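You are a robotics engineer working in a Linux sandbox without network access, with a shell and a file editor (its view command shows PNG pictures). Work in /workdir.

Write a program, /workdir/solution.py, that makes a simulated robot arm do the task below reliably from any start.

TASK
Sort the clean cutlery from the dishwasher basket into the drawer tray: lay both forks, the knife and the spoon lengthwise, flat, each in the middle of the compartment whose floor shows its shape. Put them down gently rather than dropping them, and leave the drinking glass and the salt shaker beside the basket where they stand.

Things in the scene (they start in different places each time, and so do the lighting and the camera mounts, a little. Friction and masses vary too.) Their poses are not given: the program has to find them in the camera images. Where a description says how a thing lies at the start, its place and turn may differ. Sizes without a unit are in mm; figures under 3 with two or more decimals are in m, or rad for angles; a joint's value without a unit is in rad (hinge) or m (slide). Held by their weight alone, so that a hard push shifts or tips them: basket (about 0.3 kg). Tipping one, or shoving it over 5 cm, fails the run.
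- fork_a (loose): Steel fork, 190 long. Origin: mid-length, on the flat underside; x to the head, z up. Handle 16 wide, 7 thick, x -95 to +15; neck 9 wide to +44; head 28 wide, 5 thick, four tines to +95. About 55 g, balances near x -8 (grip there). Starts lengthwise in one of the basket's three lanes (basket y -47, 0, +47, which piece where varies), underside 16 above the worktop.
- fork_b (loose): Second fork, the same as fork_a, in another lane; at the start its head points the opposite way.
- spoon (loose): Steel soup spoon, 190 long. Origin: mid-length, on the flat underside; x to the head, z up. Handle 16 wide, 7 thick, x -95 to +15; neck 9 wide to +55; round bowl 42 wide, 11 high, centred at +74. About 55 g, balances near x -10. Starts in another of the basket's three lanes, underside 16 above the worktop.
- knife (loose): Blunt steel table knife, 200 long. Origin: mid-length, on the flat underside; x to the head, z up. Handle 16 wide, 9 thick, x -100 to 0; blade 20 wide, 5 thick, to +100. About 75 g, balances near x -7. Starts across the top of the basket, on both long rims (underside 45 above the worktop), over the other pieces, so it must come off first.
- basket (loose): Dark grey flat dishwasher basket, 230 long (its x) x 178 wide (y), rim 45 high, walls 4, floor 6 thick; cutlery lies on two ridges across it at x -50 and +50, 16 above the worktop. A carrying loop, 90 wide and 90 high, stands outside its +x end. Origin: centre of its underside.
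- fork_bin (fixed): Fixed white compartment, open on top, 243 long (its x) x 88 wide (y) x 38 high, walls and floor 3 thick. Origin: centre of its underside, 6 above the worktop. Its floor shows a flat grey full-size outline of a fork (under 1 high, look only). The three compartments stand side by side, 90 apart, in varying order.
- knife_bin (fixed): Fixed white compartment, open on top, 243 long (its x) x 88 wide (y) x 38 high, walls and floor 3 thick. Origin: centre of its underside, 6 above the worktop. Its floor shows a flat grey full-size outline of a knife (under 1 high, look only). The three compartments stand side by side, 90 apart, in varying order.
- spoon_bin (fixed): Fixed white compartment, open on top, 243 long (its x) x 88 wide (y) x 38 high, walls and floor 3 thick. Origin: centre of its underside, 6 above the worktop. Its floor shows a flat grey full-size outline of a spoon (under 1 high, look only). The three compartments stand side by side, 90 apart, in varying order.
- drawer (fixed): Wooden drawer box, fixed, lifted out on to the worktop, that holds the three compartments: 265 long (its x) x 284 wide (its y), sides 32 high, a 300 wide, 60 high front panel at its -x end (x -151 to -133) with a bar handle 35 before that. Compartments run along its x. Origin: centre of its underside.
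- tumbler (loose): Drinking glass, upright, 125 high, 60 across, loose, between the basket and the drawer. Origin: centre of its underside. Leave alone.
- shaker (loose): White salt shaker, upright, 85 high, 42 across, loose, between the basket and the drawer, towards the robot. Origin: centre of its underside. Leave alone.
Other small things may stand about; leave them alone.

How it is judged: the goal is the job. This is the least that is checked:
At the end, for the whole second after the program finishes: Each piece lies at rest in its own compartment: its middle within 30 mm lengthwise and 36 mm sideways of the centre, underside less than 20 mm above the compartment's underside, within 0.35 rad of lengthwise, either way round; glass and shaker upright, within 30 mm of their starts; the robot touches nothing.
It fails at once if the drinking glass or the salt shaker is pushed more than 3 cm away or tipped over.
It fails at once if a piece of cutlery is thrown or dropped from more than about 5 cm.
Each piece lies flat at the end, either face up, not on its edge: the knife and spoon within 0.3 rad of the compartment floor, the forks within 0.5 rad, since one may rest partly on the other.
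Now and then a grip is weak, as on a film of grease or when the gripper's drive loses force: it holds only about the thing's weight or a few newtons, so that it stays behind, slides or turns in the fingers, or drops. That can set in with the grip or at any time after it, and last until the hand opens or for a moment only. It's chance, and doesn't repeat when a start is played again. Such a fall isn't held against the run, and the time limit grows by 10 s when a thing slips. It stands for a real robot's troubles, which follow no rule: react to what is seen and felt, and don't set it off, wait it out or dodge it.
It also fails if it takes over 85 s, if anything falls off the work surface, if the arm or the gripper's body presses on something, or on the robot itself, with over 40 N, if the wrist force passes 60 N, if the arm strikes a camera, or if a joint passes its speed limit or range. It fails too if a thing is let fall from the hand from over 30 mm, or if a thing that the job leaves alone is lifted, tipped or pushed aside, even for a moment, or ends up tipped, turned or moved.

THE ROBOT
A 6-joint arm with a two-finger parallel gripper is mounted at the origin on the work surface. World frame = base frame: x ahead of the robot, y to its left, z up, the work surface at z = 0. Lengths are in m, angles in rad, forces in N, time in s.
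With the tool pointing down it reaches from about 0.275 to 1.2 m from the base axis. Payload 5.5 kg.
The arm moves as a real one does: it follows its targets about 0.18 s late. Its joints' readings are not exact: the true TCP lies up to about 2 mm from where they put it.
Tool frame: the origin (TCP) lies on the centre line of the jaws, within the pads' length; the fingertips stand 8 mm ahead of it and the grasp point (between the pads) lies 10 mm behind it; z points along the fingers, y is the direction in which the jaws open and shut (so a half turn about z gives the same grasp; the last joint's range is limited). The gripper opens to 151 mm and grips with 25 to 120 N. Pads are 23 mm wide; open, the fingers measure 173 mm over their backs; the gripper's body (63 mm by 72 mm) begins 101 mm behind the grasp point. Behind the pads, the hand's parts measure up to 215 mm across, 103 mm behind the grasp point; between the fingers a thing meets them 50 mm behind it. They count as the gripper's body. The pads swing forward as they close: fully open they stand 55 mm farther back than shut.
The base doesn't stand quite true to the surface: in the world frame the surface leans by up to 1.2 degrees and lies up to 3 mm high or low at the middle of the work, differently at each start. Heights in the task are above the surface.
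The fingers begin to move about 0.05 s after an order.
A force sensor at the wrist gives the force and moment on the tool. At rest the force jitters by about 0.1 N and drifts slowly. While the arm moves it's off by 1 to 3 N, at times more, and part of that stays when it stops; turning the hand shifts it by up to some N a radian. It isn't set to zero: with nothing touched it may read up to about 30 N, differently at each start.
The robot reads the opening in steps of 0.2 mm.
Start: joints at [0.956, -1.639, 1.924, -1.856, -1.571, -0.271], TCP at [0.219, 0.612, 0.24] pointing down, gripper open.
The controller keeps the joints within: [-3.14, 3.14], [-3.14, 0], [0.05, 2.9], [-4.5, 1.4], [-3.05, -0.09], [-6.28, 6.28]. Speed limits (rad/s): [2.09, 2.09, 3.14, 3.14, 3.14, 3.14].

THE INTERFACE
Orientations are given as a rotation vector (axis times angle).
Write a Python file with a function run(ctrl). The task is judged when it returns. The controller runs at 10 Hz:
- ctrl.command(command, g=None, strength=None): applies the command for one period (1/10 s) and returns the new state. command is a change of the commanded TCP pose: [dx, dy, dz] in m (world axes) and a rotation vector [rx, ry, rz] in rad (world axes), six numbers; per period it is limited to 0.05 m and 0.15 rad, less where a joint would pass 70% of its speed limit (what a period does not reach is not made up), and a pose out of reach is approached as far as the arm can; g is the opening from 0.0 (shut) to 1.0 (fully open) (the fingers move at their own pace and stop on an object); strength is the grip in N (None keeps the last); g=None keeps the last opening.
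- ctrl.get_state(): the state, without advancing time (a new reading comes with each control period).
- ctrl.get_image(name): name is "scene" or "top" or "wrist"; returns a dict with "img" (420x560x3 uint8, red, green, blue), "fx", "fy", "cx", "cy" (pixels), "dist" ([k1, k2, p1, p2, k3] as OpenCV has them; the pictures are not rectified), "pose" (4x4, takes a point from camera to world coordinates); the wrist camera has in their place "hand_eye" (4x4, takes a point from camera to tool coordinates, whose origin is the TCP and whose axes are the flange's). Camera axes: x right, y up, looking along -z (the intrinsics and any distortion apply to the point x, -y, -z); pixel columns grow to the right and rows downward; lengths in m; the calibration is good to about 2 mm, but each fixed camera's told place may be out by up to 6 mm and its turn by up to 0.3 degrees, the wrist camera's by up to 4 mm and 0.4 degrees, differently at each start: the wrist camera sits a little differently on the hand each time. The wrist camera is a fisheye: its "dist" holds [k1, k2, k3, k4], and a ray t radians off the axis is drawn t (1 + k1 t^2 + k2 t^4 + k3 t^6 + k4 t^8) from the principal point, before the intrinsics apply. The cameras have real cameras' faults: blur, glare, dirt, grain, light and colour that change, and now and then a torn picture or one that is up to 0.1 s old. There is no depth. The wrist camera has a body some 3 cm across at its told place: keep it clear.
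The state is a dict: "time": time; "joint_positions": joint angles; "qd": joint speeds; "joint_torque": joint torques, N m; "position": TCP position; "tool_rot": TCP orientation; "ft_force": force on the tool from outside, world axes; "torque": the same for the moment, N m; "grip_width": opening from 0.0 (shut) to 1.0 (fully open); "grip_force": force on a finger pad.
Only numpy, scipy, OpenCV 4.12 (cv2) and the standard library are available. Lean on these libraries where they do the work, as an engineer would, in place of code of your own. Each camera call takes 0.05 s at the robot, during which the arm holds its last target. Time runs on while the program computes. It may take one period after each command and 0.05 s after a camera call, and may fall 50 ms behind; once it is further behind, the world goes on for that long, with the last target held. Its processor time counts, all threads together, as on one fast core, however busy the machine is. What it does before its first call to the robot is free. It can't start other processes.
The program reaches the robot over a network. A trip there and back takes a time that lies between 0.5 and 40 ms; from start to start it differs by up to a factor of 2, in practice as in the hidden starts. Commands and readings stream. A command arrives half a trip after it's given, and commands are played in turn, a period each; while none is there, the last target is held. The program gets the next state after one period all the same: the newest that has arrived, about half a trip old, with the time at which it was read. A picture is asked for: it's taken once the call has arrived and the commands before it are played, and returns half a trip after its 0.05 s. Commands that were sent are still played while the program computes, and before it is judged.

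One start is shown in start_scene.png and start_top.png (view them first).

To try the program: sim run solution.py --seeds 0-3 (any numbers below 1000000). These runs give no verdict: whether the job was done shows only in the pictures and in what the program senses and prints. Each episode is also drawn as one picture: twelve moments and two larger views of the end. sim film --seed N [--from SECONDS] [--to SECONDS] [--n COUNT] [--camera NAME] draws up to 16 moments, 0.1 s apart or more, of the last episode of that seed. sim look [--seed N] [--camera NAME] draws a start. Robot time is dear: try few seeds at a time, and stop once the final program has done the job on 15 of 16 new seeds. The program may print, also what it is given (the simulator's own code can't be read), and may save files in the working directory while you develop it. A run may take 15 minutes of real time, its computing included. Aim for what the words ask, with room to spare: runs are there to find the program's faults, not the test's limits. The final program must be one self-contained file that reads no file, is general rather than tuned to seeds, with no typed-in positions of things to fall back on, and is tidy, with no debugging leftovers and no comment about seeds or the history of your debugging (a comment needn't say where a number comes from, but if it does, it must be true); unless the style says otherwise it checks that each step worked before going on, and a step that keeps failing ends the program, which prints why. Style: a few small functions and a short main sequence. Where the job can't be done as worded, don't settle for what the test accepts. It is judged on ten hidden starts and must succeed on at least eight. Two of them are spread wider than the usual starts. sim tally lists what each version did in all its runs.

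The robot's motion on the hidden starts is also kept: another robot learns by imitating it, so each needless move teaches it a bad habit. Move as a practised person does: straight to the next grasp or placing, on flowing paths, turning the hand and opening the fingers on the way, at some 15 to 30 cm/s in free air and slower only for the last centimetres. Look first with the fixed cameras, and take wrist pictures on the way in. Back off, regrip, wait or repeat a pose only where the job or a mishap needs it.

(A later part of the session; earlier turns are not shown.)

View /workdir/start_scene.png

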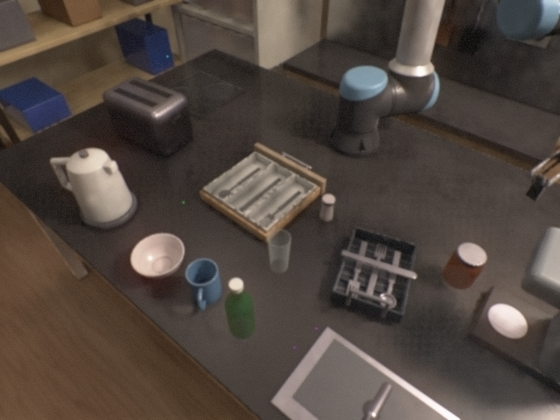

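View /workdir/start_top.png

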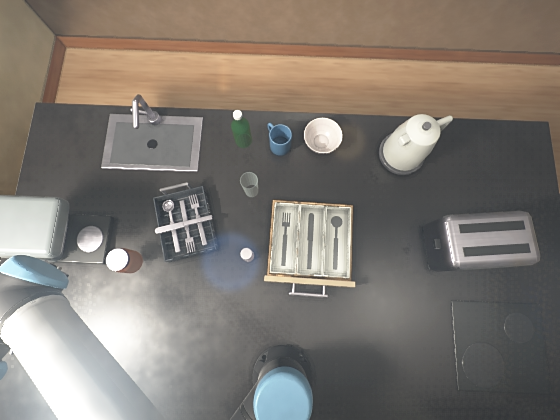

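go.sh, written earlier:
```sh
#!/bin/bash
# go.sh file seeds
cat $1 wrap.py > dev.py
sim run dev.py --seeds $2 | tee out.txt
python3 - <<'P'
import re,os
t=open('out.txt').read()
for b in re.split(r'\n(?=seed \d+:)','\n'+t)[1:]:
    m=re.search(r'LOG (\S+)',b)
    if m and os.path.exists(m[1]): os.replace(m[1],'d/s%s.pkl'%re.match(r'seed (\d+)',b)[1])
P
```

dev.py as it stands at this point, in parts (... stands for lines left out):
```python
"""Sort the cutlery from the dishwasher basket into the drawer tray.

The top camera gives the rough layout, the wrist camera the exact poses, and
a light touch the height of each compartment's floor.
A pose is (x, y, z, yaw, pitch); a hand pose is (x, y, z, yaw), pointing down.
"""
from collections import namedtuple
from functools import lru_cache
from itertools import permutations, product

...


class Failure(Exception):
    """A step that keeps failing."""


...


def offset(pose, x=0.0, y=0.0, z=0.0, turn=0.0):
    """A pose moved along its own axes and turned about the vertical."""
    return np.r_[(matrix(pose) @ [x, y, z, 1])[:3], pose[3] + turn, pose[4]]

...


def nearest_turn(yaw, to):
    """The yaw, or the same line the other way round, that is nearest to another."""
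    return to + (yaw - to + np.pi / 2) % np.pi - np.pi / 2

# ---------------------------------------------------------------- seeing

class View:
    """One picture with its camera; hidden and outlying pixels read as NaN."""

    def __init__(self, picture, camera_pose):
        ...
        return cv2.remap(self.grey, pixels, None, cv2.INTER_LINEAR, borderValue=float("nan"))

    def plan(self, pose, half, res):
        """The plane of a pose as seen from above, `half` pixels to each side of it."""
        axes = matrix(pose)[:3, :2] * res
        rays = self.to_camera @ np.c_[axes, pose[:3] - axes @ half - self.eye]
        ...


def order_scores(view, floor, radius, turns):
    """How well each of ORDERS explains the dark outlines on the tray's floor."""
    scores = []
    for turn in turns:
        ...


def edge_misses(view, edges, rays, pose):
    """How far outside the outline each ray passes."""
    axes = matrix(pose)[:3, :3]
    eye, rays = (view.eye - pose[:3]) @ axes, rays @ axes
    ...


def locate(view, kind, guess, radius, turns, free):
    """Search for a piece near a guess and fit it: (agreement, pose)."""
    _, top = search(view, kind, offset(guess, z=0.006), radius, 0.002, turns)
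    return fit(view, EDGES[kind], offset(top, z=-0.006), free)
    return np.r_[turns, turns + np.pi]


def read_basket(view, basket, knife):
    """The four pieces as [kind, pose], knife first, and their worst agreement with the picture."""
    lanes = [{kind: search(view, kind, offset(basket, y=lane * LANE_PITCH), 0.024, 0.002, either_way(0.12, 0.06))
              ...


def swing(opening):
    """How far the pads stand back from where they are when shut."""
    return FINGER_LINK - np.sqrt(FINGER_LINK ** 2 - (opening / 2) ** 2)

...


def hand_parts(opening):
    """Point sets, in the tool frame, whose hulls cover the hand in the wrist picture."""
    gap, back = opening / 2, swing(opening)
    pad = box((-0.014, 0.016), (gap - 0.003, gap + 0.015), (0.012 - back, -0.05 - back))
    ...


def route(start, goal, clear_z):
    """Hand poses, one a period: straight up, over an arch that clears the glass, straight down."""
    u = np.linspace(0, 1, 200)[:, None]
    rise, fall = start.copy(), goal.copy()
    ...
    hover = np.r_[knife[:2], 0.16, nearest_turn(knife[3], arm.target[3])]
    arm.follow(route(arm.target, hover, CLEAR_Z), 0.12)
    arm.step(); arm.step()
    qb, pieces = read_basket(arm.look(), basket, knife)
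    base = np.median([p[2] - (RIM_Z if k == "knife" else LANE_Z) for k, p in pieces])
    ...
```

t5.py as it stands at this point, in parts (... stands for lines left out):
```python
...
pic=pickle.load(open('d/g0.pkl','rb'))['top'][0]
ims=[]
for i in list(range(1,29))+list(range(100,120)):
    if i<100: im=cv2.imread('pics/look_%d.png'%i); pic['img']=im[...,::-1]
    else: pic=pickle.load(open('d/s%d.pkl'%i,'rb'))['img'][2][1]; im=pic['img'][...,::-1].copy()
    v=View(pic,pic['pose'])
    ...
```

```bash
cd /workdir; cat > solution.py <<'E'
"""Sort the cutlery from the dishwasher basket into the drawer tray.

A fixed camera gives the rough layout, the wrist camera the exact poses, and a
light touch the moment to let go. A piece that slips out is found and picked again.

A thing's pose is (x, y, z, yaw, pitch). A hand pose is (x, y, z, yaw), pointing down.
Lengths are in m, but for the outlines, which are in mm.
"""
from dataclasses import dataclass, field
from functools import lru_cache
from itertools import permutations, product

import cv2
import numpy as np
from scipy.interpolate import BPoly, interp1d
from scipy.ndimage import gaussian_filter1d
from scipy.optimize import least_squares
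from scipy.spatial.transform import Rotation

cv2.setNumThreads(1)

# The things; heights are above the worktop.
KINDS = ("fork", "spoon", "knife")
ORDERS = list(permutations(KINDS))  # of the compartments, from the drawer's -y to its +y
LANE_PITCH, BIN_PITCH = 0.047, 0.090
LANE_Z, RIM_Z, FLOOR_Z, DRAWER_Z, WALL_Z = 0.016, 0.045, 0.009, 0.032, 0.044
UPRIGHTS = {"shaker": 0.085, "glass": 0.125}
GRIP_X = {"fork": -0.008, "spoon": -0.010, "knife": -0.0125}  # the knife's keeps the pads off its blade
FORK_SIDE = 0.016  # the forks lie side by side, with room for a finger between them
WORK_CENTRE, WORK_RADIUS = (0.55, 0.05), 0.5  # the area searched

# The hand and its motion.
PERIOD, STRENGTH = 0.1, 30
FULL_OPENING, LOOK_OPENING, PICK_OPENING, RELEASE_OPENING = 0.151, 0.1, 0.034, 0.020
TIP_AHEAD, FINGER_LINK, FINGER_THICKNESS = 0.008, 0.080, 0.011
GRIP_DEPTH = 0.003  # of the fingertips below a piece's underside
CLEAR_Z, LOOK_Z = 0.125, 0.16
CREEP, TOUCH_FORCE = 0.0004, 3.0  # per period: contact is so stiff that a faster touch would be a knock
AGREED, ATTEMPTS = 0.5, 4


class Failure(Exception):
    """A step that keeps failing."""


# ---------------------------------------------------------------- geometry

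def matrix(pose):
    return Rotation.from_euler("ZY", pose[3:5]).as_matrix()


def to_world(points, pose):
    return points @ matrix(pose).T + pose[:3]


def to_local(points, pose):
    return (points - pose[:3]) @ matrix(pose)


def offset(pose, x=0.0, y=0.0, z=0.0, turn=0.0):
    """A pose moved along its own axes and turned about the vertical."""
    return np.r_[to_world(np.array([x, y, z]), pose), pose[3] + turn, pose[4]]


def nearest_turn(yaw, to):
    """The yaw, or the same line the other way round, that is nearest to another."""
    return to + (yaw - to + np.pi / 2) % np.pi - np.pi / 2


def coincide(a, b, distance, angle):
    return np.linalg.norm((a - b)[:2]) < distance and np.cos(a[3] - b[3]) > np.cos(angle)


def arc(x, y, radius, start, stop, top):
    return [(x + radius * np.cos(a), y + radius * np.sin(a), top) for a in np.linspace(start, stop, 12)]


def mirrored(half):
    return half + [(x, -y, top) for x, y, top in half[::-1]]


def rectangle(back, front, half_width, top):
    return mirrored([(back, -half_width, top), (front, -half_width, top)])


def edge_points(outline):
    """Rows of (point, outward normal) along an outline, closer together on its details."""
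    corners, rows = np.array(outline) / 1000, []
    for a, b in zip(corners, np.roll(corners, -1, axis=0)):
        dx, dy = (b - a)[:2]
        length = np.hypot(dx, dy)
        count = round(length / (0.004 if length > 0.025 else 0.002))
        rows += [np.r_[a + (b - a) * (i + 0.5) / count, dy / length, -dx / length, 0] for i in range(count)]
    return np.array(rows)


# Anticlockwise corners: x, y and the height of the top face.
HANDLE = [(-95, -8, 7), (15, -8, 7), (15, -4.5, 5)]
OUTLINES = {
    "fork": mirrored(HANDLE + [(44, -4.5, 5), (44, -14, 5), (95, -14, 5), (95, -10, 5), (60, -10, 5),
                               (60, -6, 5), (95, -6, 5), (95, -2, 5), (60, -2, 5)]),
    "spoon": mirrored(HANDLE + [(53, -4.5, 5)] + arc(74, 0, 21, -2.9, -0.1, 11)),
    "knife": ([(-100, -8, 9), (0, -8, 9), (0, -9, 5)] + arc(90, 1, 10, -np.pi / 2, np.pi / 2, 5)
              + [(0, 11, 5), (0, 8, 9), (-100, 8, 9)]),
    "bar": rectangle(-90, 90, 8, 0),  # any piece, seen from afar
    "drawer": mirrored([(-151, -150, 0), (-133, -150, 0), (-133, -142, 0), (132.5, -142, 0)]),
    "panel": rectangle(-151, -133, 150, 60 - 9),
    "bin": rectangle(-118.5, 118.5, 41, 44 - 9),
    "basket": rectangle(-111, 111, 85, 45 - 16) + rectangle(-115, 115, 89, 45 - 16),
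    "ridges": rectangle(-50, 50, 85, 0),
    "loop": rectangle(115, 135, 45, 90 - 16),
    "glass": arc(0, 0, 30, 0, 5.76, 0),
    "shaker": arc(0, 0, 21, 0, 5.76, 0),
    # The open hand's light outer link, in axes along the tool's y, z and x, measured from wrist pictures.
    "link": arc(98.9, 13.9, 8.3, -1.25, 1.89, 3.7) + arc(24.5, -10.8, 8.3, 1.89, 5.03, 3.7),
}
LINK_POSE = np.array([0, -0.1286, 0.0167, 0, 0])
EDGES = {name: edge_points(outline) for name, outline in OUTLINES.items()}


# ---------------------------------------------------------------- matching outlines to pictures

class View:
    """One picture with its camera; hidden and outlying pixels read as NaN."""

    def __init__(self, picture, camera_pose):
        self.grey = picture["img"].astype(np.float32) @ np.float32([0.3, 0.5, 0.2])
        self.K = np.array([[picture["fx"], 0, picture["cx"]], [0, picture["fy"], picture["cy"]], [0, 0, 1]])
        self.dist = np.array(picture["dist"], float)
        self.lens = cv2.fisheye if "hand_eye" in picture else cv2
        self.eye = camera_pose[:3, 3]
        self.to_camera = np.diag([1, -1, -1]) @ camera_pose[:3, :3].T

    def pixels(self, points):
        local = (points.reshape(-1, 1, 3) - self.eye) @ self.to_camera.T
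        pixels = self.lens.projectPoints(local, np.zeros(3), np.zeros(3), self.K, self.dist)[0]
        return pixels.reshape(*points.shape[:-1], 2).astype(np.float32)

    def hide(self, points):
        cv2.fillConvexPoly(self.grey, cv2.convexHull(self.pixels(points)).astype(np.int32), float("nan"))

    def read(self, pixels):
        return cv2.remap(self.grey, pixels, None, cv2.INTER_LINEAR, borderValue=float("nan"))

    def plan(self, pose, half, res):
        """The plane of a pose as seen from above, `half` pixels to each side of it."""
        axes = matrix(pose)[:, :2] * res
        rays = self.to_camera @ np.c_[axes, pose[:3] - axes @ half - self.eye]
        maps = self.lens.initUndistortRectifyMap(self.K, self.dist, np.linalg.inv(rays), np.eye(3),
                                                 tuple(2 * half + 1), cv2.CV_32FC1)
        return self.read(cv2.merge(maps))


def gradient(image, signed):
    """Edge vectors and their lengths. Doubling the angle makes dark-on-bright and bright-on-dark alike."""
    dx, dy = (np.nan_to_num(cv2.Sobel(image, cv2.CV_32F, *order)) for order in ((1, 0), (0, 1)))
    if not signed:
        dx, dy = cv2.polarToCart(cv2.magnitude(dx, dy), 2 * cv2.phase(dx, dy))
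    return cv2.merge([dx, dy]), cv2.magnitude(dx, dy)


@lru_cache(maxsize=None)
def template(name, res, signed):
    """The edges of a bright outline, scaled so that a perfect match scores 1."""
    corners, fine = np.array(OUTLINES[name])[:, :2] / 1000 / res, 8
    half = np.abs(corners).max(axis=0).astype(int) + 3
    image = np.zeros((2 * half[::-1] + 1) * fine, np.float32)
    cv2.fillPoly(image, [((corners + half + 0.5) * fine).astype(np.int32)], 1.0)
    edges, lengths = gradient(cv2.resize(image, tuple(2 * half + 1), interpolation=cv2.INTER_AREA), signed)
    return edges / lengths.sum()


def score_map(view, name, pose, radius, res, signed=True):
    """How well an outline matches at each shift from a pose."""
    pattern = template(name, res, signed)
    half = np.array(pattern.shape[1::-1]) // 2 + round(radius / res)
    edges, lengths = gradient(view.plan(pose, half, res), signed)
    return cv2.matchTemplate(edges / (lengths + lengths.mean() + 1)[..., None], pattern, cv2.TM_CCORR)


def peak(scores, pose, res):
    """The best score of a map and the pose it stands for. The peak is wiped, to let the next one show."""
    _, best, _, place = cv2.minMaxLoc(scores)
    cv2.circle(scores, place, 5, -1.0, cv2.FILLED)
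    return best, offset(pose, *(np.array(place) - len(scores) // 2) * res)


def best_of(candidates):
    return max(candidates, key=lambda candidate: candidate[0])


def spread(limit, step):
    return np.arange(-limit, limit + 1e-6, step)


def either_way(turns):
    return np.r_[turns, turns + np.pi]


def search(view, name, guess, radius, res, turns, top=0.006):
    """The best (score, pose) near a guess of an outline that is seen `top` above its pose."""
    planes = [offset(guess, z=top, turn=turn) for turn in turns]
    score, pose = best_of(peak(score_map(view, name, plane, radius, res), plane, res) for plane in planes)
    return score, offset(pose, z=-top)


def sight_edges(view, edges, pose, reach, signed):
    """The edge rows that are in view, and for each the ray to the strongest edge seen near it."""
    edges = edges.copy()
    facing = np.sum((to_local(view.eye, pose) - edges[:, :3]) * edges[:, 3:], axis=1) > 0
    edges[facing & (edges[:, 2] < 0.01), 2] = 0  # a low side that shows ends at the underside
    points, normals = to_world(edges[:, :3], pose), edges[:, 3:] @ matrix(pose).T
    steps = spread(reach, reach / 8)
    profiles = view.read(view.pixels(points[:, None] + steps[:, None] * normals[:, None]))
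    seen = np.isfinite(profiles).all(axis=1)
    slopes = -gaussian_filter1d(profiles[seen], 1.2, axis=1, order=1, mode="nearest")
    slopes = np.maximum(slopes if signed else np.abs(slopes), 1e-6)
    weights = slopes ** 2 * (np.abs(steps - steps[slopes.argmax(axis=1)][:, None]) < 0.0013)
    shifts = weights @ steps / weights.sum(axis=1)
    return edges[seen], points[seen] + shifts[:, None] * normals[seen] - view.eye


def edge_misses(view, edges, rays, pose):
    """How far outside the outline each ray passes."""
    eye, rays = to_local(view.eye, pose), rays @ matrix(pose)
    hits = eye + rays * ((edges[:, 2] - eye[2]) / rays[:, 2])[:, None]
    return np.sum((hits - edges[:, :3]) * edges[:, 3:], axis=1)


def fit(view, edges, pose, fallen=False):
    """Adjust a pose to the picture: (share of the edges that agree, pose).

    A fallen piece may slope, and may be darker than what it lies on.
    """
    free = 5 if fallen else 4
    basis, stiffness = np.eye(5)[:free], np.array([0.05, 0.05, 0.05, 0.005, 0.002])[:free]
    for reach in (0.006, 0.004, 0.004, 0.0025, 0.0025) if fallen else (0.004, 0.0025, 0.0025):
        rows, rays = sight_edges(view, edges, pose, reach, not fallen)
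        ends = np.abs(rows[:, 3]) > 0.7
        if ends.sum() < 4 or len(rows) < 0.3 * len(edges):
            return 0.0, pose

        def misses(change):  # the last unknown is how much glare fattens the outline
            moved = pose + change[:-1] @ basis
            return np.r_[edge_misses(view, rows, rays, moved) - change[-1], change[:-1] * stiffness]

        result = least_squares(misses, np.zeros(free + 1), loss="cauchy", f_scale=0.0005,
                               x_scale="jac", gtol=None, ftol=1e-3, max_nfev=10)
        pose = pose + result.x[:-1] @ basis
    agree = np.abs(result.fun[:len(rows)]) < 0.0007
    return np.sqrt(agree[ends].mean() * agree[~ends].mean()), pose


def locate(view, kind, guess, radius, turns):
    """Search for a piece near a guess and fit it: (agreement, pose)."""
    return fit(view, EDGES[kind], search(view, kind, guess, radius, 0.002, turns)[1])


# ---------------------------------------------------------------- finding the things

@dataclass(eq=False)
class Piece:
    kind: str
    pose: np.ndarray
    grip_x: float = 0.0
    just_seen: bool = False
    fallen: bool = False
    placed: bool = False


@dataclass
class Scene:
    overview: View
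    basket: np.ndarray  # at the height of its ridges
    tray: np.ndarray  # at the height of its floor
    votes: np.ndarray  # for each of ORDERS
    tray_measured: bool = False
    pieces: list = field(default_factory=list)

    @property
    def order(self):
        return ORDERS[self.votes.argmax()]


def compartments(tray):
    return [offset(tray, y=side * BIN_PITCH) for side in (-1, 0, 1)]


def order_scores(view, tray, radius):
    """How well each of ORDERS explains the dark outlines on the tray's floor."""
    scores = []
    for turn in spread(0.04, 0.04):
        maps = [{kind: score_map(view, kind, pose, radius, 0.003) for kind in KINDS}
                for pose in compartments(offset(tray, turn=turn))]
        scores.append([-sum(m[kind] for m, kind in zip(maps, order)).min() / 3 for order in ORDERS])
    return np.max(scores, axis=0)


def find_basket(view):
    """Search the work area for three bright bars with a fourth across: (score, pose)."""
    found, pitch = [], 8
    res = LANE_PITCH / pitch
    for yaw in spread(np.pi / 2, 0.09):
        pose = np.r_[WORK_CENTRE, LANE_Z, yaw, 0]
        along = score_map(view, "bar", offset(pose, z=0.006), WORK_RADIUS, res)
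        across = score_map(view, "bar", offset(pose, z=0.035, turn=np.pi / 2), WORK_RADIUS, res)
        across = cv2.dilate(cv2.rotate(across, cv2.ROTATE_90_CLOCKWISE), np.ones((3, 4 * pitch + 1)))
        parts = [np.roll(along, lane * pitch, axis=0) for lane in (-1, 0, 1)] + [across]
        found.append(peak((np.mean(parts, axis=0) + np.min(parts, axis=0)) / 2, pose, res))
    return best_of(found)


def read_overview(view):
    """The rough layout from a fixed camera: (score, scene)."""
    drawer_score, tray = search(view, "drawer", np.r_[WORK_CENTRE, FLOOR_Z, 0, 0], WORK_RADIUS, 0.008,
                                spread(0.8, 0.08), DRAWER_Z - FLOOR_Z)
    basket_score, basket = find_basket(view)
    across = offset(basket, z=RIM_Z - LANE_Z, turn=np.pi / 2)
    _, knife = search(view, "bar", across, 0.09, 0.003, spread(0.2, 0.05))
    scene = Scene(view, basket, tray, order_scores(view, tray, 0.015), pieces=[Piece("knife", knife)])
    return min(drawer_score, basket_score), scene


def read_basket(view, basket, knife):
    """The four pieces near their rough places, knife first: (agreement, pieces)."""
    lanes = [{kind: search(view, kind, offset(basket, y=lane * LANE_PITCH), 0.024, 0.002,
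                           either_way(spread(0.12, 0.06))) for kind in ("fork", "spoon")} for lane in (-1, 0, 1)]
    spoon_lane = max(lanes, key=lambda lane: lane["spoon"][0] - lane["fork"][0])
    kinds = ["spoon" if lane is spoon_lane else "fork" for lane in lanes]
    fits = [locate(view, "knife", knife, 0.024, either_way(spread(0.09, 0.045)))]
    fits += [fit(view, EDGES[kind], lane[kind][1]) for lane, kind in zip(lanes, kinds)]
    agreements, poses = map(np.array, zip(*fits))
    heights = np.array([RIM_Z, LANE_Z, LANE_Z, LANE_Z])
    poses[:, 2] = heights + np.median(poses[:, 2] - heights)
    return min(agreements[0], np.median(agreements)), list(map(Piece, ["knife"] + kinds, poses))


def read_tray(view, guess, order):
    """The exact pose of the tray's floor, from its outlines and the drawer's rim: (agreement, pose)."""
    found, radius, res = [], 0.024, 0.003
    for turn in spread(0.06, 0.03):
        tray = offset(guess, turn=turn)
        outlines = sum(score_map(view, kind, pose, radius, res) for kind, pose in zip(order, compartments(tray)))
        rim = score_map(view, "drawer", offset(tray, z=DRAWER_Z - FLOOR_Z), radius, res)
        found.append(peak(rim / 2 - outlines, tray, res))
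    flat_and_dark = [1, 1, 0, -1, -1, 0]
    edges = [EDGES[kind] * flat_and_dark + [0, (i - 1) * BIN_PITCH, 0, 0, 0, 0] for i, kind in enumerate(order)]
    sides_and_back = EDGES["drawer"][EDGES["drawer"][:, 0] > -0.1] + [0, 0, DRAWER_Z - FLOOR_Z, 0, 0, 0]
    return fit(view, np.vstack(edges + [sides_and_back]), best_of(found)[1])


def read_mount(picture):
    """How far the wrist camera sits from its told place, from the open hand's links: (agreement, shift)."""
    view = View(picture, picture["hand_eye"][[1, 2, 0, 3]])
    edges = np.vstack([EDGES["link"], EDGES["link"] * [-1, 1, 1, -1, 1, 1]])
    _, pose = best_of(fit(view, edges, offset(LINK_POSE, y=y)) for y in spread(0.005, 0.005))
    agreement, pose = fit(view, edges, pose)
    return agreement, (LINK_POSE - pose)[[2, 0, 1]]


def hunt(view, kind, centre, known):
    """A fallen piece anywhere round a point, other than at the known poses: (agreement, pose)."""
    def is_new(pose):
        return not any(coincide(pose, other, 0.008, 0.1) for other in known)

    peaks, res = [], 0.003
    for z, yaw in product((0.01, 0.028, 0.048), np.arange(0, 2 * np.pi, 0.08)):
        plane = np.r_[centre, z, yaw, 0]
        scores = score_map(view, kind, plane, 0.2, res, signed=False)
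        peaks += [peak(scores, plane, res) for _ in range(4)]
    guesses = []
    for _, pose in sorted(peaks, key=lambda candidate: -candidate[0])[:150]:
        if is_new(pose) and not any(coincide(pose, other, 0.008, 0.12) for other in guesses):
            guesses.append(pose)
    fits = [fit(view, EDGES[kind], offset(pose, z=-0.006), fallen=True) for pose in guesses[:16]]
    plausible = [(agreement, pose) for agreement, pose in fits if -0.015 < pose[2] < 0.08 and is_new(pose)]
    return best_of(plausible + [(0.0, None)])


def find_upright(scene, name):
    """The top rim of the glass or the shaker, which stand between the basket and the drawer."""
    foot, res = np.r_[(scene.basket + scene.tray)[:2] / 2, 0, 0, 0], 0.003
    planes = [offset(foot, z=share * UPRIGHTS[name]) for share in (0, 1, 1)]
    scores = sum(score_map(scene.overview, name, plane, 0.24, res, signed=name == "shaker") for plane in planes)
    return to_world(EDGES[name][:, :3], peak(scores, planes[-1], res)[1])


# ---------------------------------------------------------------- the arm

def swing(opening):
    """How far the pads stand back from where they are when shut."""
    return FINGER_LINK - np.sqrt(FINGER_LINK ** 2 - (opening / 2) ** 2)


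def hand_parts(opening, holding):
    """Point sets, in the tool frame, whose hulls cover the hand and its load in the wrist picture."""
    def box(*sides):
        return np.array(list(product(*sides)))

    gap, back = opening / 2, swing(opening)
    pad = box((-0.014, 0.014), (gap - 0.001, gap + 0.013), (0.01 - back, -0.05 - back))
    links = np.vstack([box((-0.02, 0.02), (gap, gap + 0.036), [-0.04 - 1.3 * back]),
                       box((-0.02, 0.023), (0.004, 0.034), [-0.14])])
    parts = [part * [1, side, 1] for part in (pad, links) for side in (-1, 1)]
    parts.append(box((-0.03, 0.025), (-0.036, 0.036), (-0.13, -0.16)))
    return parts + [box((-0.12, 0.12), (-0.012, 0.012), [0])] * holding


def route(start, goal, clear_z=CLEAR_Z):
    """Hand poses, one a period: straight up, over an arch that clears the glass, straight down."""
    rise, fall = start.copy(), goal.copy()
    rise[2], fall[2] = max(start[2], clear_z), max(goal[2], clear_z)
    lift = np.array([0, 0, min(0.08, np.linalg.norm((goal - start)[:2]) / 2), 0])
    corners = np.array([rise, rise + lift * (start[2] < clear_z), fall + lift * (goal[2] < clear_z), fall])
    arch = BPoly(corners[:, None], [0, 1])(np.linspace(0, 1, 200))
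    path = np.vstack([np.linspace(start, rise, 200), arch, np.linspace(fall, goal, 200)])

    # Heights and turns are weighted, so that the hand slows where it climbs, sinks or turns much.
    lengths = np.linalg.norm(np.diff(path, axis=0) * [1, 1, 1.35, 0.25], axis=1) + 1e-9
    done = np.cumsum(lengths) - lengths / 2
    speeds = np.minimum(0.3, np.sqrt(2 * np.minimum(0.7 * done, 0.5 * (lengths.sum() - done))))
    times = np.r_[0, np.cumsum(lengths / speeds)]
    return interp1d(times, path, axis=0)(np.linspace(0, times[-1], int(times[-1] / PERIOD) + 2)[1:])


class Arm:
    """The robot, its commanded hand pose and its wrist camera."""

    def __init__(self, ctrl):
        self.ctrl, self.state = ctrl, ctrl.get_state()
        x_axis = Rotation.from_rotvec(self.state["tool_rot"]).apply([1, 0, 0])
        self.target = np.r_[self.state["position"], np.arctan2(x_axis[1], x_axis[0])]
        self.camera_shift = np.zeros(3)
        self.gripped_at, self.slipped = 0.0, False

    @property
    def opening(self):
        return self.state["grip_width"] * FULL_OPENING

    @property
    def holding(self):
        return bool(self.opening > 0.002 and self.state["grip_force"] > 0.2)

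    def step(self, target=None, opening=None):
        change = np.zeros(4) if target is None else target - self.target
        self.target = self.target + change
        self.state = self.ctrl.command(np.r_[change[:3], 0, 0, change[3]],
                                       None if opening is None else opening / FULL_OPENING, STRENGTH)

    def follow(self, path, opening=None):
        """Move along a path, and set the fingers once they are clear of the walls."""
        for target in path:
            self.step(target, opening if self.state["position"][2] > 0.09 else None)

    def carry(self, path):
        """Move along a path with a piece; False as soon as it is gone."""
        for target in path:
            self.slipped |= abs(self.opening - self.gripped_at) > 0.0005
            lowest = path[-1, 2] + 0.005 * self.slipped  # one that has slipped may stick out below the fingers
            self.step(np.r_[target[:2], max(target[2], min(lowest, self.target[2])), target[3]])
            if not self.holding:
                return False
        return True

    def settle(self):
        for _ in range(5):
            if np.linalg.norm(self.state["position"] - self.target[:3]) > 0.0025:
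                self.step()

    def feel_down(self, lowest):
        """Creep down to a height; True if something is touched on the way."""
        first = self.state["ft_force"][2]
        while self.target[2] > lowest:
            before = self.state["ft_force"][2]
            self.step(self.target - [0, 0, CREEP, 0])
            if self.state["ft_force"][2] > min(before + TOUCH_FORCE, first + 5 * TOUCH_FORCE):
                return True
        return False

    def grip(self):
        """Shut the fingers; True if they hold something."""
        for _ in range(6):
            self.step(opening=0)
            if self.state["grip_force"] > 0.9 * STRENGTH:
                break
        self.gripped_at, self.slipped = self.opening, False
        return self.holding

    def release(self):
        self.step(self.target + [0, 0, 0.001, 0], RELEASE_OPENING)
        for _ in range(10):
            self.step()
            if self.opening > RELEASE_OPENING - 0.002:
                return
        raise Failure("the fingers do not open")

    def look(self, camera="wrist"):
        picture = self.ctrl.get_image(camera)
        if camera != "wrist":
            return View(picture, picture["pose"])
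        states = self.state, self.ctrl.get_state()  # the picture is taken between the two
        self.state, tool, mount = states[1], np.eye(4), np.array(picture["hand_eye"])
        tool[:3, :3] = Rotation.from_rotvec([state["tool_rot"] for state in states]).mean().as_matrix()
        tool[:3, 3] = np.mean([state["position"] for state in states], axis=0)
        mount[:3, 3] += self.camera_shift
        view = View(picture, tool @ mount)
        for part in hand_parts(self.opening, self.holding):
            view.hide(part @ tool[:3, :3].T + tool[:3, 3])
        return view


# ---------------------------------------------------------------- the job

def insist(what, attempts, needed=AGREED):
    """The result of the first of some lazy (score, result) attempts that is good enough."""
    for score, result in attempts:
        if score >= needed:
            return result
    raise Failure(f"cannot make out {what}")


def survey(arm):
    """Calibrate the wrist camera, find the rough layout, and read the basket on the way to the knife."""
    arm.camera_shift = insist("the hand in the wrist picture",
                              (read_mount(arm.ctrl.get_image("wrist")) for _ in range(ATTEMPTS)), 0.4)
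    scene = insist("the basket and the drawer",
                   (read_overview(arm.look(camera)) for camera in ("top", "top", "scene", "scene")), 0.38)
    knife = scene.pieces[0].pose
    arm.follow(route(arm.target, np.r_[knife[:2], LOOK_Z, nearest_turn(knife[3], arm.target[3])]), LOOK_OPENING)
    arm.settle()
    scene.pieces = insist("the cutlery in the basket",
                          (read_basket(arm.look(), scene.basket, knife) for _ in range(ATTEMPTS)))
    scene.pieces[0].just_seen = True
    scene.basket = np.mean([np.r_[piece.pose[:3], nearest_turn(piece.pose[3], scene.basket[3]), 0]
                            for piece in scene.pieces[1:]], axis=0)
    return scene


def measure_tray(arm, scene):
    view = arm.look()
    scene.votes += order_scores(view, scene.tray, 0.021)
    return read_tray(view, scene.tray, scene.order)


def slot(scene, piece):
    """Where a piece belongs. The floor is taken to lean as the worktop does from the basket to the tray."""
    centre = compartments(scene.tray)[scene.order.index(piece.kind)]
    if piece.kind == "fork":
        taken = [to_local(other.pose[:3], centre)[1] for other in scene.pieces
                 if other.kind == "fork" and other.placed]
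        centre = offset(centre, y=-FORK_SIDE * np.sign(taken[0]) if taken else -FORK_SIDE)
    run, rise = (scene.basket - scene.tray)[:2], scene.basket[2] - LANE_Z - (scene.tray[2] - FLOOR_Z)
    centre[2] += rise * (centre - scene.tray)[:2] @ run / (run @ run)
    return centre


def hand_at(pose, grip_x, near_yaw):
    """The hand pose that holds a piece."""
    return np.r_[offset(pose, x=grip_x)[:3] + [0, 0, TIP_AHEAD - GRIP_DEPTH], nearest_turn(pose[3], near_yaw)]


def obstacles(scene, piece):
    """Points along the top edges of what the hand could meet on its way down to a piece."""
    things = [(name, scene.basket) for name in ("basket", "ridges", "loop")]
    things += [("panel", scene.tray), ("drawer", offset(scene.tray, z=DRAWER_Z - FLOOR_Z))]
    things += [("bin", pose) for pose in compartments(scene.tray)]
    things += [(other.kind, other.pose) for other in scene.pieces if other is not piece]
    points = [to_world(EDGES[name][:, :3], pose) for name, pose in things]
    return np.vstack(points + [find_upright(scene, name) for name in UPRIGHTS if piece.fallen])


def clearance(hand, points):
    """The sideways gap from the fingers, and the wider links above them, to the points they pass."""
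    x, y, height = np.abs(to_local(points[points[:, 2] > hand[2] - TIP_AHEAD], np.r_[hand, 0])).T
    gap = PICK_OPENING / 2
    fingers = np.maximum(x - 0.012, np.maximum(gap - y, y - gap - FINGER_THICKNESS))
    links = np.maximum(x - 0.022, y - gap - 0.033)[height > 0.04]
    return min(fingers.min(initial=1), links.min(initial=1))


def choose_grip(scene, piece):
    """The place on the handle nearest the balance point with room for the hand, or None."""
    points, balance = obstacles(scene, piece), GRIP_X[piece.kind]
    places = balance + np.arange(-0.072, 0.01 if piece.kind != "knife" else 0.001, 0.004)
    rooms = np.array([min(clearance(hand_at(piece.pose, x, 0), points), 0.01 if piece.fallen else 0.004)
                      for x in places])
    best = np.argmax(rooms - 0.05 * np.abs(places - balance))
    return places[best] if rooms[best] > 0 else None


def approach(arm, piece, goal):
    """Go down to a hand pose, checking the piece on the way unless it was just seen."""
    path = route(arm.target, goal)
    if piece.just_seen:
        arm.follow(path, PICK_OPENING)
        return True
    split = np.flatnonzero(path[:, 2] > goal[2] + 0.07)[-1] + 2
    arm.follow(path[:split], PICK_OPENING)
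    for _ in range(2):
        agreement, pose = locate(arm.look(), piece.kind, offset(piece.pose), 0.012, spread(0.04, 0.04))
        if agreement >= AGREED:
            piece.pose[[0, 1, 3]] = pose[[0, 1, 3]]
            change = (hand_at(piece.pose, piece.grip_x, goal[3]) - goal) * [1, 1, 0, 1]
            arm.follow(path[split:] + np.minimum(1, np.linspace(0.3, 1.6, len(path) - split))[:, None] * change)
            return True
    return False


def pick(arm, scene, piece):
    """Take hold of a piece. The height of a fallen one is less sure, so the fingers feel their way."""
    piece.grip_x = choose_grip(scene, piece)
    if piece.grip_x is None:
        raise Failure(f"there is no room for the fingers beside the {piece.kind}")
    goal = hand_at(piece.pose, piece.grip_x, 0 if piece.kind != "knife" else arm.target[3])
    reached = approach(arm, piece, goal + [0, 0, 0.007 * piece.fallen, 0])
    piece.just_seen = False
    if not reached:
        return False
    if piece.fallen and arm.feel_down(goal[2] - 0.003):
        arm.step(arm.target + [0, 0, swing(PICK_OPENING) + 0.001, 0])
    arm.settle()
    return arm.grip()


def place(arm, scene, piece):
    """Carry a piece to its compartment, lower it until it is felt to be down, and let go."""
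    def goal():
        return hand_at(pose_in_slot(), piece.grip_x, scene.tray[3])

    def pose_in_slot():
        return offset(slot(scene, piece), turn=np.pi * flipped)

    yaw = nearest_turn(scene.tray[3], scene.tray[3])
    flipped = np.cos(piece.pose[3] - arm.target[3]) < 0
    clear_z = CLEAR_Z + 0.12 * abs(piece.pose[4])  # one end of a sloping piece hangs low
    if not scene.tray_measured:
        if not arm.carry(route(arm.target, np.r_[goal()[:2], max(LOOK_Z - 0.01, clear_z), yaw], clear_z)):
            return False
        arm.settle()
        scene.tray = insist("the tray", (measure_tray(arm, scene) for _ in range(ATTEMPTS)), 0.45)
        scene.tray_measured = True
    unsure = any(other.fallen for other in scene.pieces if other.kind == piece.kind)
    touch = goal() + [0, 0, GRIP_DEPTH, 0]
    held = arm.carry(route(arm.target, touch + [0, 0, 0.011 if unsure else 0.004, 0], clear_z))
    if not held and arm.state["position"][2] > touch[2] + WALL_Z - FLOOR_Z:
        return False
    if held and not arm.feel_down(touch[2] - 0.01):
        raise Failure(f"the floor of the {piece.kind}'s compartment is not where it was seen")
    arm.release()
    piece.pose = pose_in_slot()
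    return True


def find_again(arm, scene, piece):
    """Look for a lost piece from above, first where it was lost, and update where things lie."""
    others = [other for other in scene.pieces if other is not piece]
    here, yaw = arm.target[:2].copy(), arm.target[3]
    for spot in (here, here - [0.1, 0], here + [0.1, 0], scene.basket[:2], scene.tray[:2]):
        arm.follow(route(arm.target, np.r_[spot, LOOK_Z + 0.01, yaw]), LOOK_OPENING)
        arm.settle()
        view = arm.look()
        for other in others:
            agreement, pose = locate(view, other.kind, other.pose, 0.016, spread(0.12, 0.04))
            if not other.placed and agreement > 0.7:
                other.pose[[0, 1, 3]] = pose[[0, 1, 3]]
        agreement, pose = locate(view, piece.kind, piece.pose, 0.01, spread(0.08, 0.04))
        if not piece.fallen and agreement > 0.7 and abs(pose[2] - piece.pose[2]) < 0.005:
            piece.pose[[0, 1, 3]], piece.just_seen = pose[[0, 1, 3]], True
            return
        agreement, tray = read_tray(view, scene.tray, scene.order)
        if not scene.tray_measured and agreement >= AGREED:
            scene.tray = tray
        agreement, pose = hunt(view, piece.kind, spot, [other.pose for other in others] + compartments(scene.tray))
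        if agreement >= 0.6:
            piece.pose, piece.fallen, piece.just_seen = pose, True, True
            return
    raise Failure(f"cannot find the {piece.kind} again")


def lies_in_place(scene, piece):
    """Whether a fallen piece lies flat in its compartment, in the middle or with no room to shift it."""
    target = slot(scene, piece)
    x, y, z = np.abs(to_local(piece.pose[:3], target))
    askew = abs(nearest_turn(piece.pose[3] - target[3], 0))
    inside = x < 0.025 and y < 0.048 and z < 0.01 and abs(piece.pose[4]) < 0.15 and askew < 0.3
    return inside and ((y < 0.006 and askew < 0.08) or choose_grip(scene, piece) is None)


def sort_piece(arm, scene, piece):
    for _ in range(ATTEMPTS):
        if pick(arm, scene, piece) and place(arm, scene, piece):
            return
        print(f"lost the {piece.kind} at {arm.state['time']:.1f} s; looking for it")
        find_again(arm, scene, piece)
        if lies_in_place(scene, piece):
            print(f"the {piece.kind} fell into its compartment and stays there")
            return
    raise Failure(f"the {piece.kind} keeps slipping away")


def run(ctrl):
    arm = Arm(ctrl)
    try:
        scene = survey(arm)
        for piece in scene.pieces:
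            sort_piece(arm, scene, piece)
            piece.placed = True
        print("all four pieces are sorted")
    except Failure as failure:
        print("stopped:", failure)
    arm.follow(route(arm.target, np.r_[arm.target[:2], max(arm.target[2], 0.1), arm.target[3]], 0))
    arm.settle()
E
cat > wrap.py <<'E'

_run = run
INJECT = {}
def run(ctrl):
    import pickle, os, time
    np.set_printoptions(suppress=True, legacy='1.25', linewidth=200)
    log = {'img': [], 'st': []}
    G = globals()
    def spy(name, fmt):
        f = G[name]
        def g(*a, **k):
            r = f(*a, **k); print('  %5.1f' % ctrl.get_state()['time'], name, fmt(r, *a)); return r
        G[name] = g
    mm = lambda p: None if p is None else (np.array(p) * 1e3).round(1)
    spy('read_mount', lambda r, *a: (round(r[0], 2), mm(r[1])))
    spy('read_overview', lambda r, *a: (round(r[0], 2), r[1].votes.round(2)))
    spy('read_basket', lambda r, *a: (round(r[0], 2), mm(r[1][1].pose[2] - LANE_Z)))
    spy('read_tray', lambda r, *a: (round(r[0], 2), mm(r[1])))
    spy('locate', lambda r, v, k, g, *a: (k, round(r[0], 2), mm(r[1] - g)))
    spy('hunt', lambda r, v, k, *a: (k, round(r[0], 2), mm(r[1])))
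    cg = G['choose_grip']
    def choose(s, p):
        r = cg(s, p)
        if r is None or p.fallen or abs(r - GRIP_X[p.kind]) > 1e-4: print('   grip', p.kind, r, r and mm(clearance(hand_at(p.pose, r, 0), obstacles(s, p))))
        log['scene'] = (s.basket, s.tray, s.order, [(q.kind, q.pose.copy()) for q in s.pieces])
        return r
    G['choose_grip'] = choose
    fd = Arm.feel_down
    def feel(s, low):
        z0 = s.target[2]; r = fd(s, low)
        print('        touch', r, 'dz', mm(s.state['position'][2] - low - .01), 'crept', mm(z0 - s.target[2]), 'w', mm(s.opening), 'F', round(s.state['grip_force'], 1), 'SLIP' * s.slipped); return r
    Arm.feel_down = feel
    S = {'n': -1, 'k': 0, 'g': 1}
    class W:
        def get_state(s): return ctrl.get_state()
        def command(s, c, g=None, f=None):
            if g == 0 and S['g'] != 0: S['n'] += 1; S['k'] = 0
            if g is not None: S['g'] = g
            S['k'] += 1
            if S['n'] in INJECT and S['g'] == 0:
                d = S['k'] - INJECT[S['n']]
                if d == 0: g = 0.125; print('   INJECT at', mm(ctrl.get_state()['position']))
                if d == 2: g = 0
            st = ctrl.command(c, g, f); log['st'].append(((c, g), st)); return st
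        def get_image(s, n):
            p = ctrl.get_image(n); log['img'].append((n, p, ctrl.get_state(), len(log['st']))); return p
    try:
        _run(W())
    finally:
        name = 'd/r%d.pkl' % (time.time() * 1000 % 1e8); print('LOG', name)
        pickle.dump(log, open(name, 'wb'))
E
sed -i 's|^cat $1 wrap.py > dev.py|cat $1 wrap.py > dev.py; [ -n "$3" ] \&\& echo "INJECT = $3" >> dev.py|' go.sh
cat > t5.py <<'E'
from solution import *
import pickle,time
pic=pickle.load(open('d/g0.pkl','rb'))['top'][0]
ims=[]
for i in list(range(1,29))+list(range(100,120)):
    if i<100: im=cv2.imread('pics/look_%d.png'%i); pic['img']=im[...,::-1]
    else: L=pickle.load(open('d/s%d.pkl'%i,'rb'))['img']; pic=L[2][1]; im=pic['img'][...,::-1].copy()
    v=View(pic,pic['pose']); q,s=read_overview(v)
    if i>=100:
        q2,s2=read_overview(View(L[3][1],L[3][1]['pose'])); qm,sh=read_mount(L[0][1])
        print(i,round(q,2),round(np.diff(np.sort(s.votes))[-1],2),'scene',round(q2,2),s.order==s2.order,((s.basket-s2.basket)[:2]*1e3).round(),((s.tray-s2.tray)[:2]*1e3).round(),'mount',round(qm,2),(sh*1e3).round(1))
    for n,col in (('shaker',(0,255,0)),('glass',(0,0,255))):
        P=find_upright(s,n); cv2.polylines(im,[cv2.convexHull(v.pixels(P)).astype(np.int32)],True,col)
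    ims.append(cv2.resize(im[110:310,170:350],None,fx=1.25,fy=1.25))
cv2.imwrite('m.png',np.vstack([np.hstack(ims[i:i+8]) for i in range(0,48,8)]))
E
python3 t5.py; ./go.sh solution.py 4-4
```

View /workdir/m.png

```text
100 0.48 0.11 scene 0.53 True [ -0. -12.] [-16.  -1.] mount 0.7 [1.8 1.1 1.5]
101 0.65 0.11 scene 0.64 True [0. 0.] [16.  1.] mount 0.77 [ 0.7 -0.2  2.5]
102 0.57 0.09 scene 0.54 True [ 83. 504.] [-8.  0.] mount 0.85 [-1.7  0.9 -2.7]
103 0.57 0.09 scene 0.59 True [  3. 406.] [16. 16.] mount 0.75 [ 1.1 -1.7 -0.1]
104 0.64 0.1 scene 0.58 True [-32. 320.] [10.  8.] mount 0.85 [1.4 1.2 1.8]
105 0.6 0.09 scene 0.58 True [ 54. 444.] [ 7. 22.] mount 0.76 [-1.2 -3.6  1.4]
106 0.56 0.09 scene 0.59 True [182. 473.] [17.  7.] mount 0.72 [-0.1 -1.3  1.3]
107 0.5 0.08 scene 0.58 True [152. 476.] [-24.  -2.] mount 0.69 [-0.4 -0.7 -0.4]
108 0.55 0.08 scene 0.64 True [ 24. 486.] [32.  3.] mount 0.73 [ 3.   0.4 -1.7]
109 0.65 0.11 scene 0.61 True [ -6. -19.] [-15.  -9.] mount 0.73 [-0.8 -3.8  0.2]
110 0.54 0.12 scene 0.63 True [ 74. 520.] [8. 0.] mount 0.85 [2.  0.3 2.6]
111 0.58 0.1 scene 0.6 True [19. -9.] [-16.  -1.] mount 0.68 [ 0.7 -1.1  1. ]
112 0.62 0.08 scene 0.54 True [-12.   6.] [17. 15.] mount 0.73 [-1.1 -2.4  1.1]
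113 0.61 0.1 scene 0.61 True [-104.  373.] [25.  6.] mount 0.76 [-4.  -0.1  0.1]
114 0.58 0.09 scene 0.59 True [128. 341.] [-16.   1.] mount 0.76 [ 1.2 -0.7 -2. ]
115 0.56 0.08 scene 0.63 True [ 71. 423.] [-17.  15.] mount 0.75 [-1.9  0.2 -3.3]
116 0.57 0.09 scene 0.58 True [ 27. 494.] [-22.  10.] mount 0.82 [-2.7  1.6 -1.3]
117 0.6 0.07 scene 0.6 True [ 67. 398.] [-15.   9.] mount 0.59 [-1.7  0.1 -3.5]
118 0.66 0.08 scene 0.61 True [4. 7.] [21.  4.] mount 0.71 [-1.   1.9 -1.1]
119 0.61 0.1 scene 0.59 True [17. 20.] [-12.   8.] mount 0.85 [3.  0.  2.8]
seed 4: ran (36.56 s, 0.4 s of it while the program computed)
  peaks (forces smoothed over 0.04 s; joint_speed as a share of its limit): {'wrist_N': 26.95, 'joint_speed': 0.27}
  printed:
        0.1 read_mount (0.72, array([-0.9, -0.6, -2.9]))
        0.4 read_overview (0.59, array([0.7 , 0.55, 0.61, 0.5 , 0.5 , 0.54], dtype=float32))
        3.2 locate ('knife', 0.81, array([  6.7, -11.2,   3.6,  22.7,   0. ]))
        3.2 read_basket (0.8, 2.1)
        7.5 read_tray (0.96, array([ 555.7, -125.2,   12.7,   15.6,    0. ]))
            touch True dz -0.6 crept 5.6 w 13.7 F 40.8 
       12.1 locate ('fork', 0.88, array([ -2.5,   6.1,  -2.4, -11. ,   0. ]))
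            touch True dz -1.1 crept 6.0 w 13.7 F 37.4 
       20.4 locate ('fork', 0.68, array([-2.5,  4.7, -2.5, -3.4,  0. ]))
            touch True dz -1.1 crept 6.0 w 13.7 F 35.4 
       28.5 locate ('spoon', 0.95, array([-2.1,  4.7, -2.3, -0.8,  0. ]))
            touch True dz -0.7 crept 5.6 w 13.7 F 35.7 
    all four pieces are sorted
    LOG d/r16056907.pkl
seed 4 drawn, picture: /workdir/pics/film_31_4.png
1 run
```

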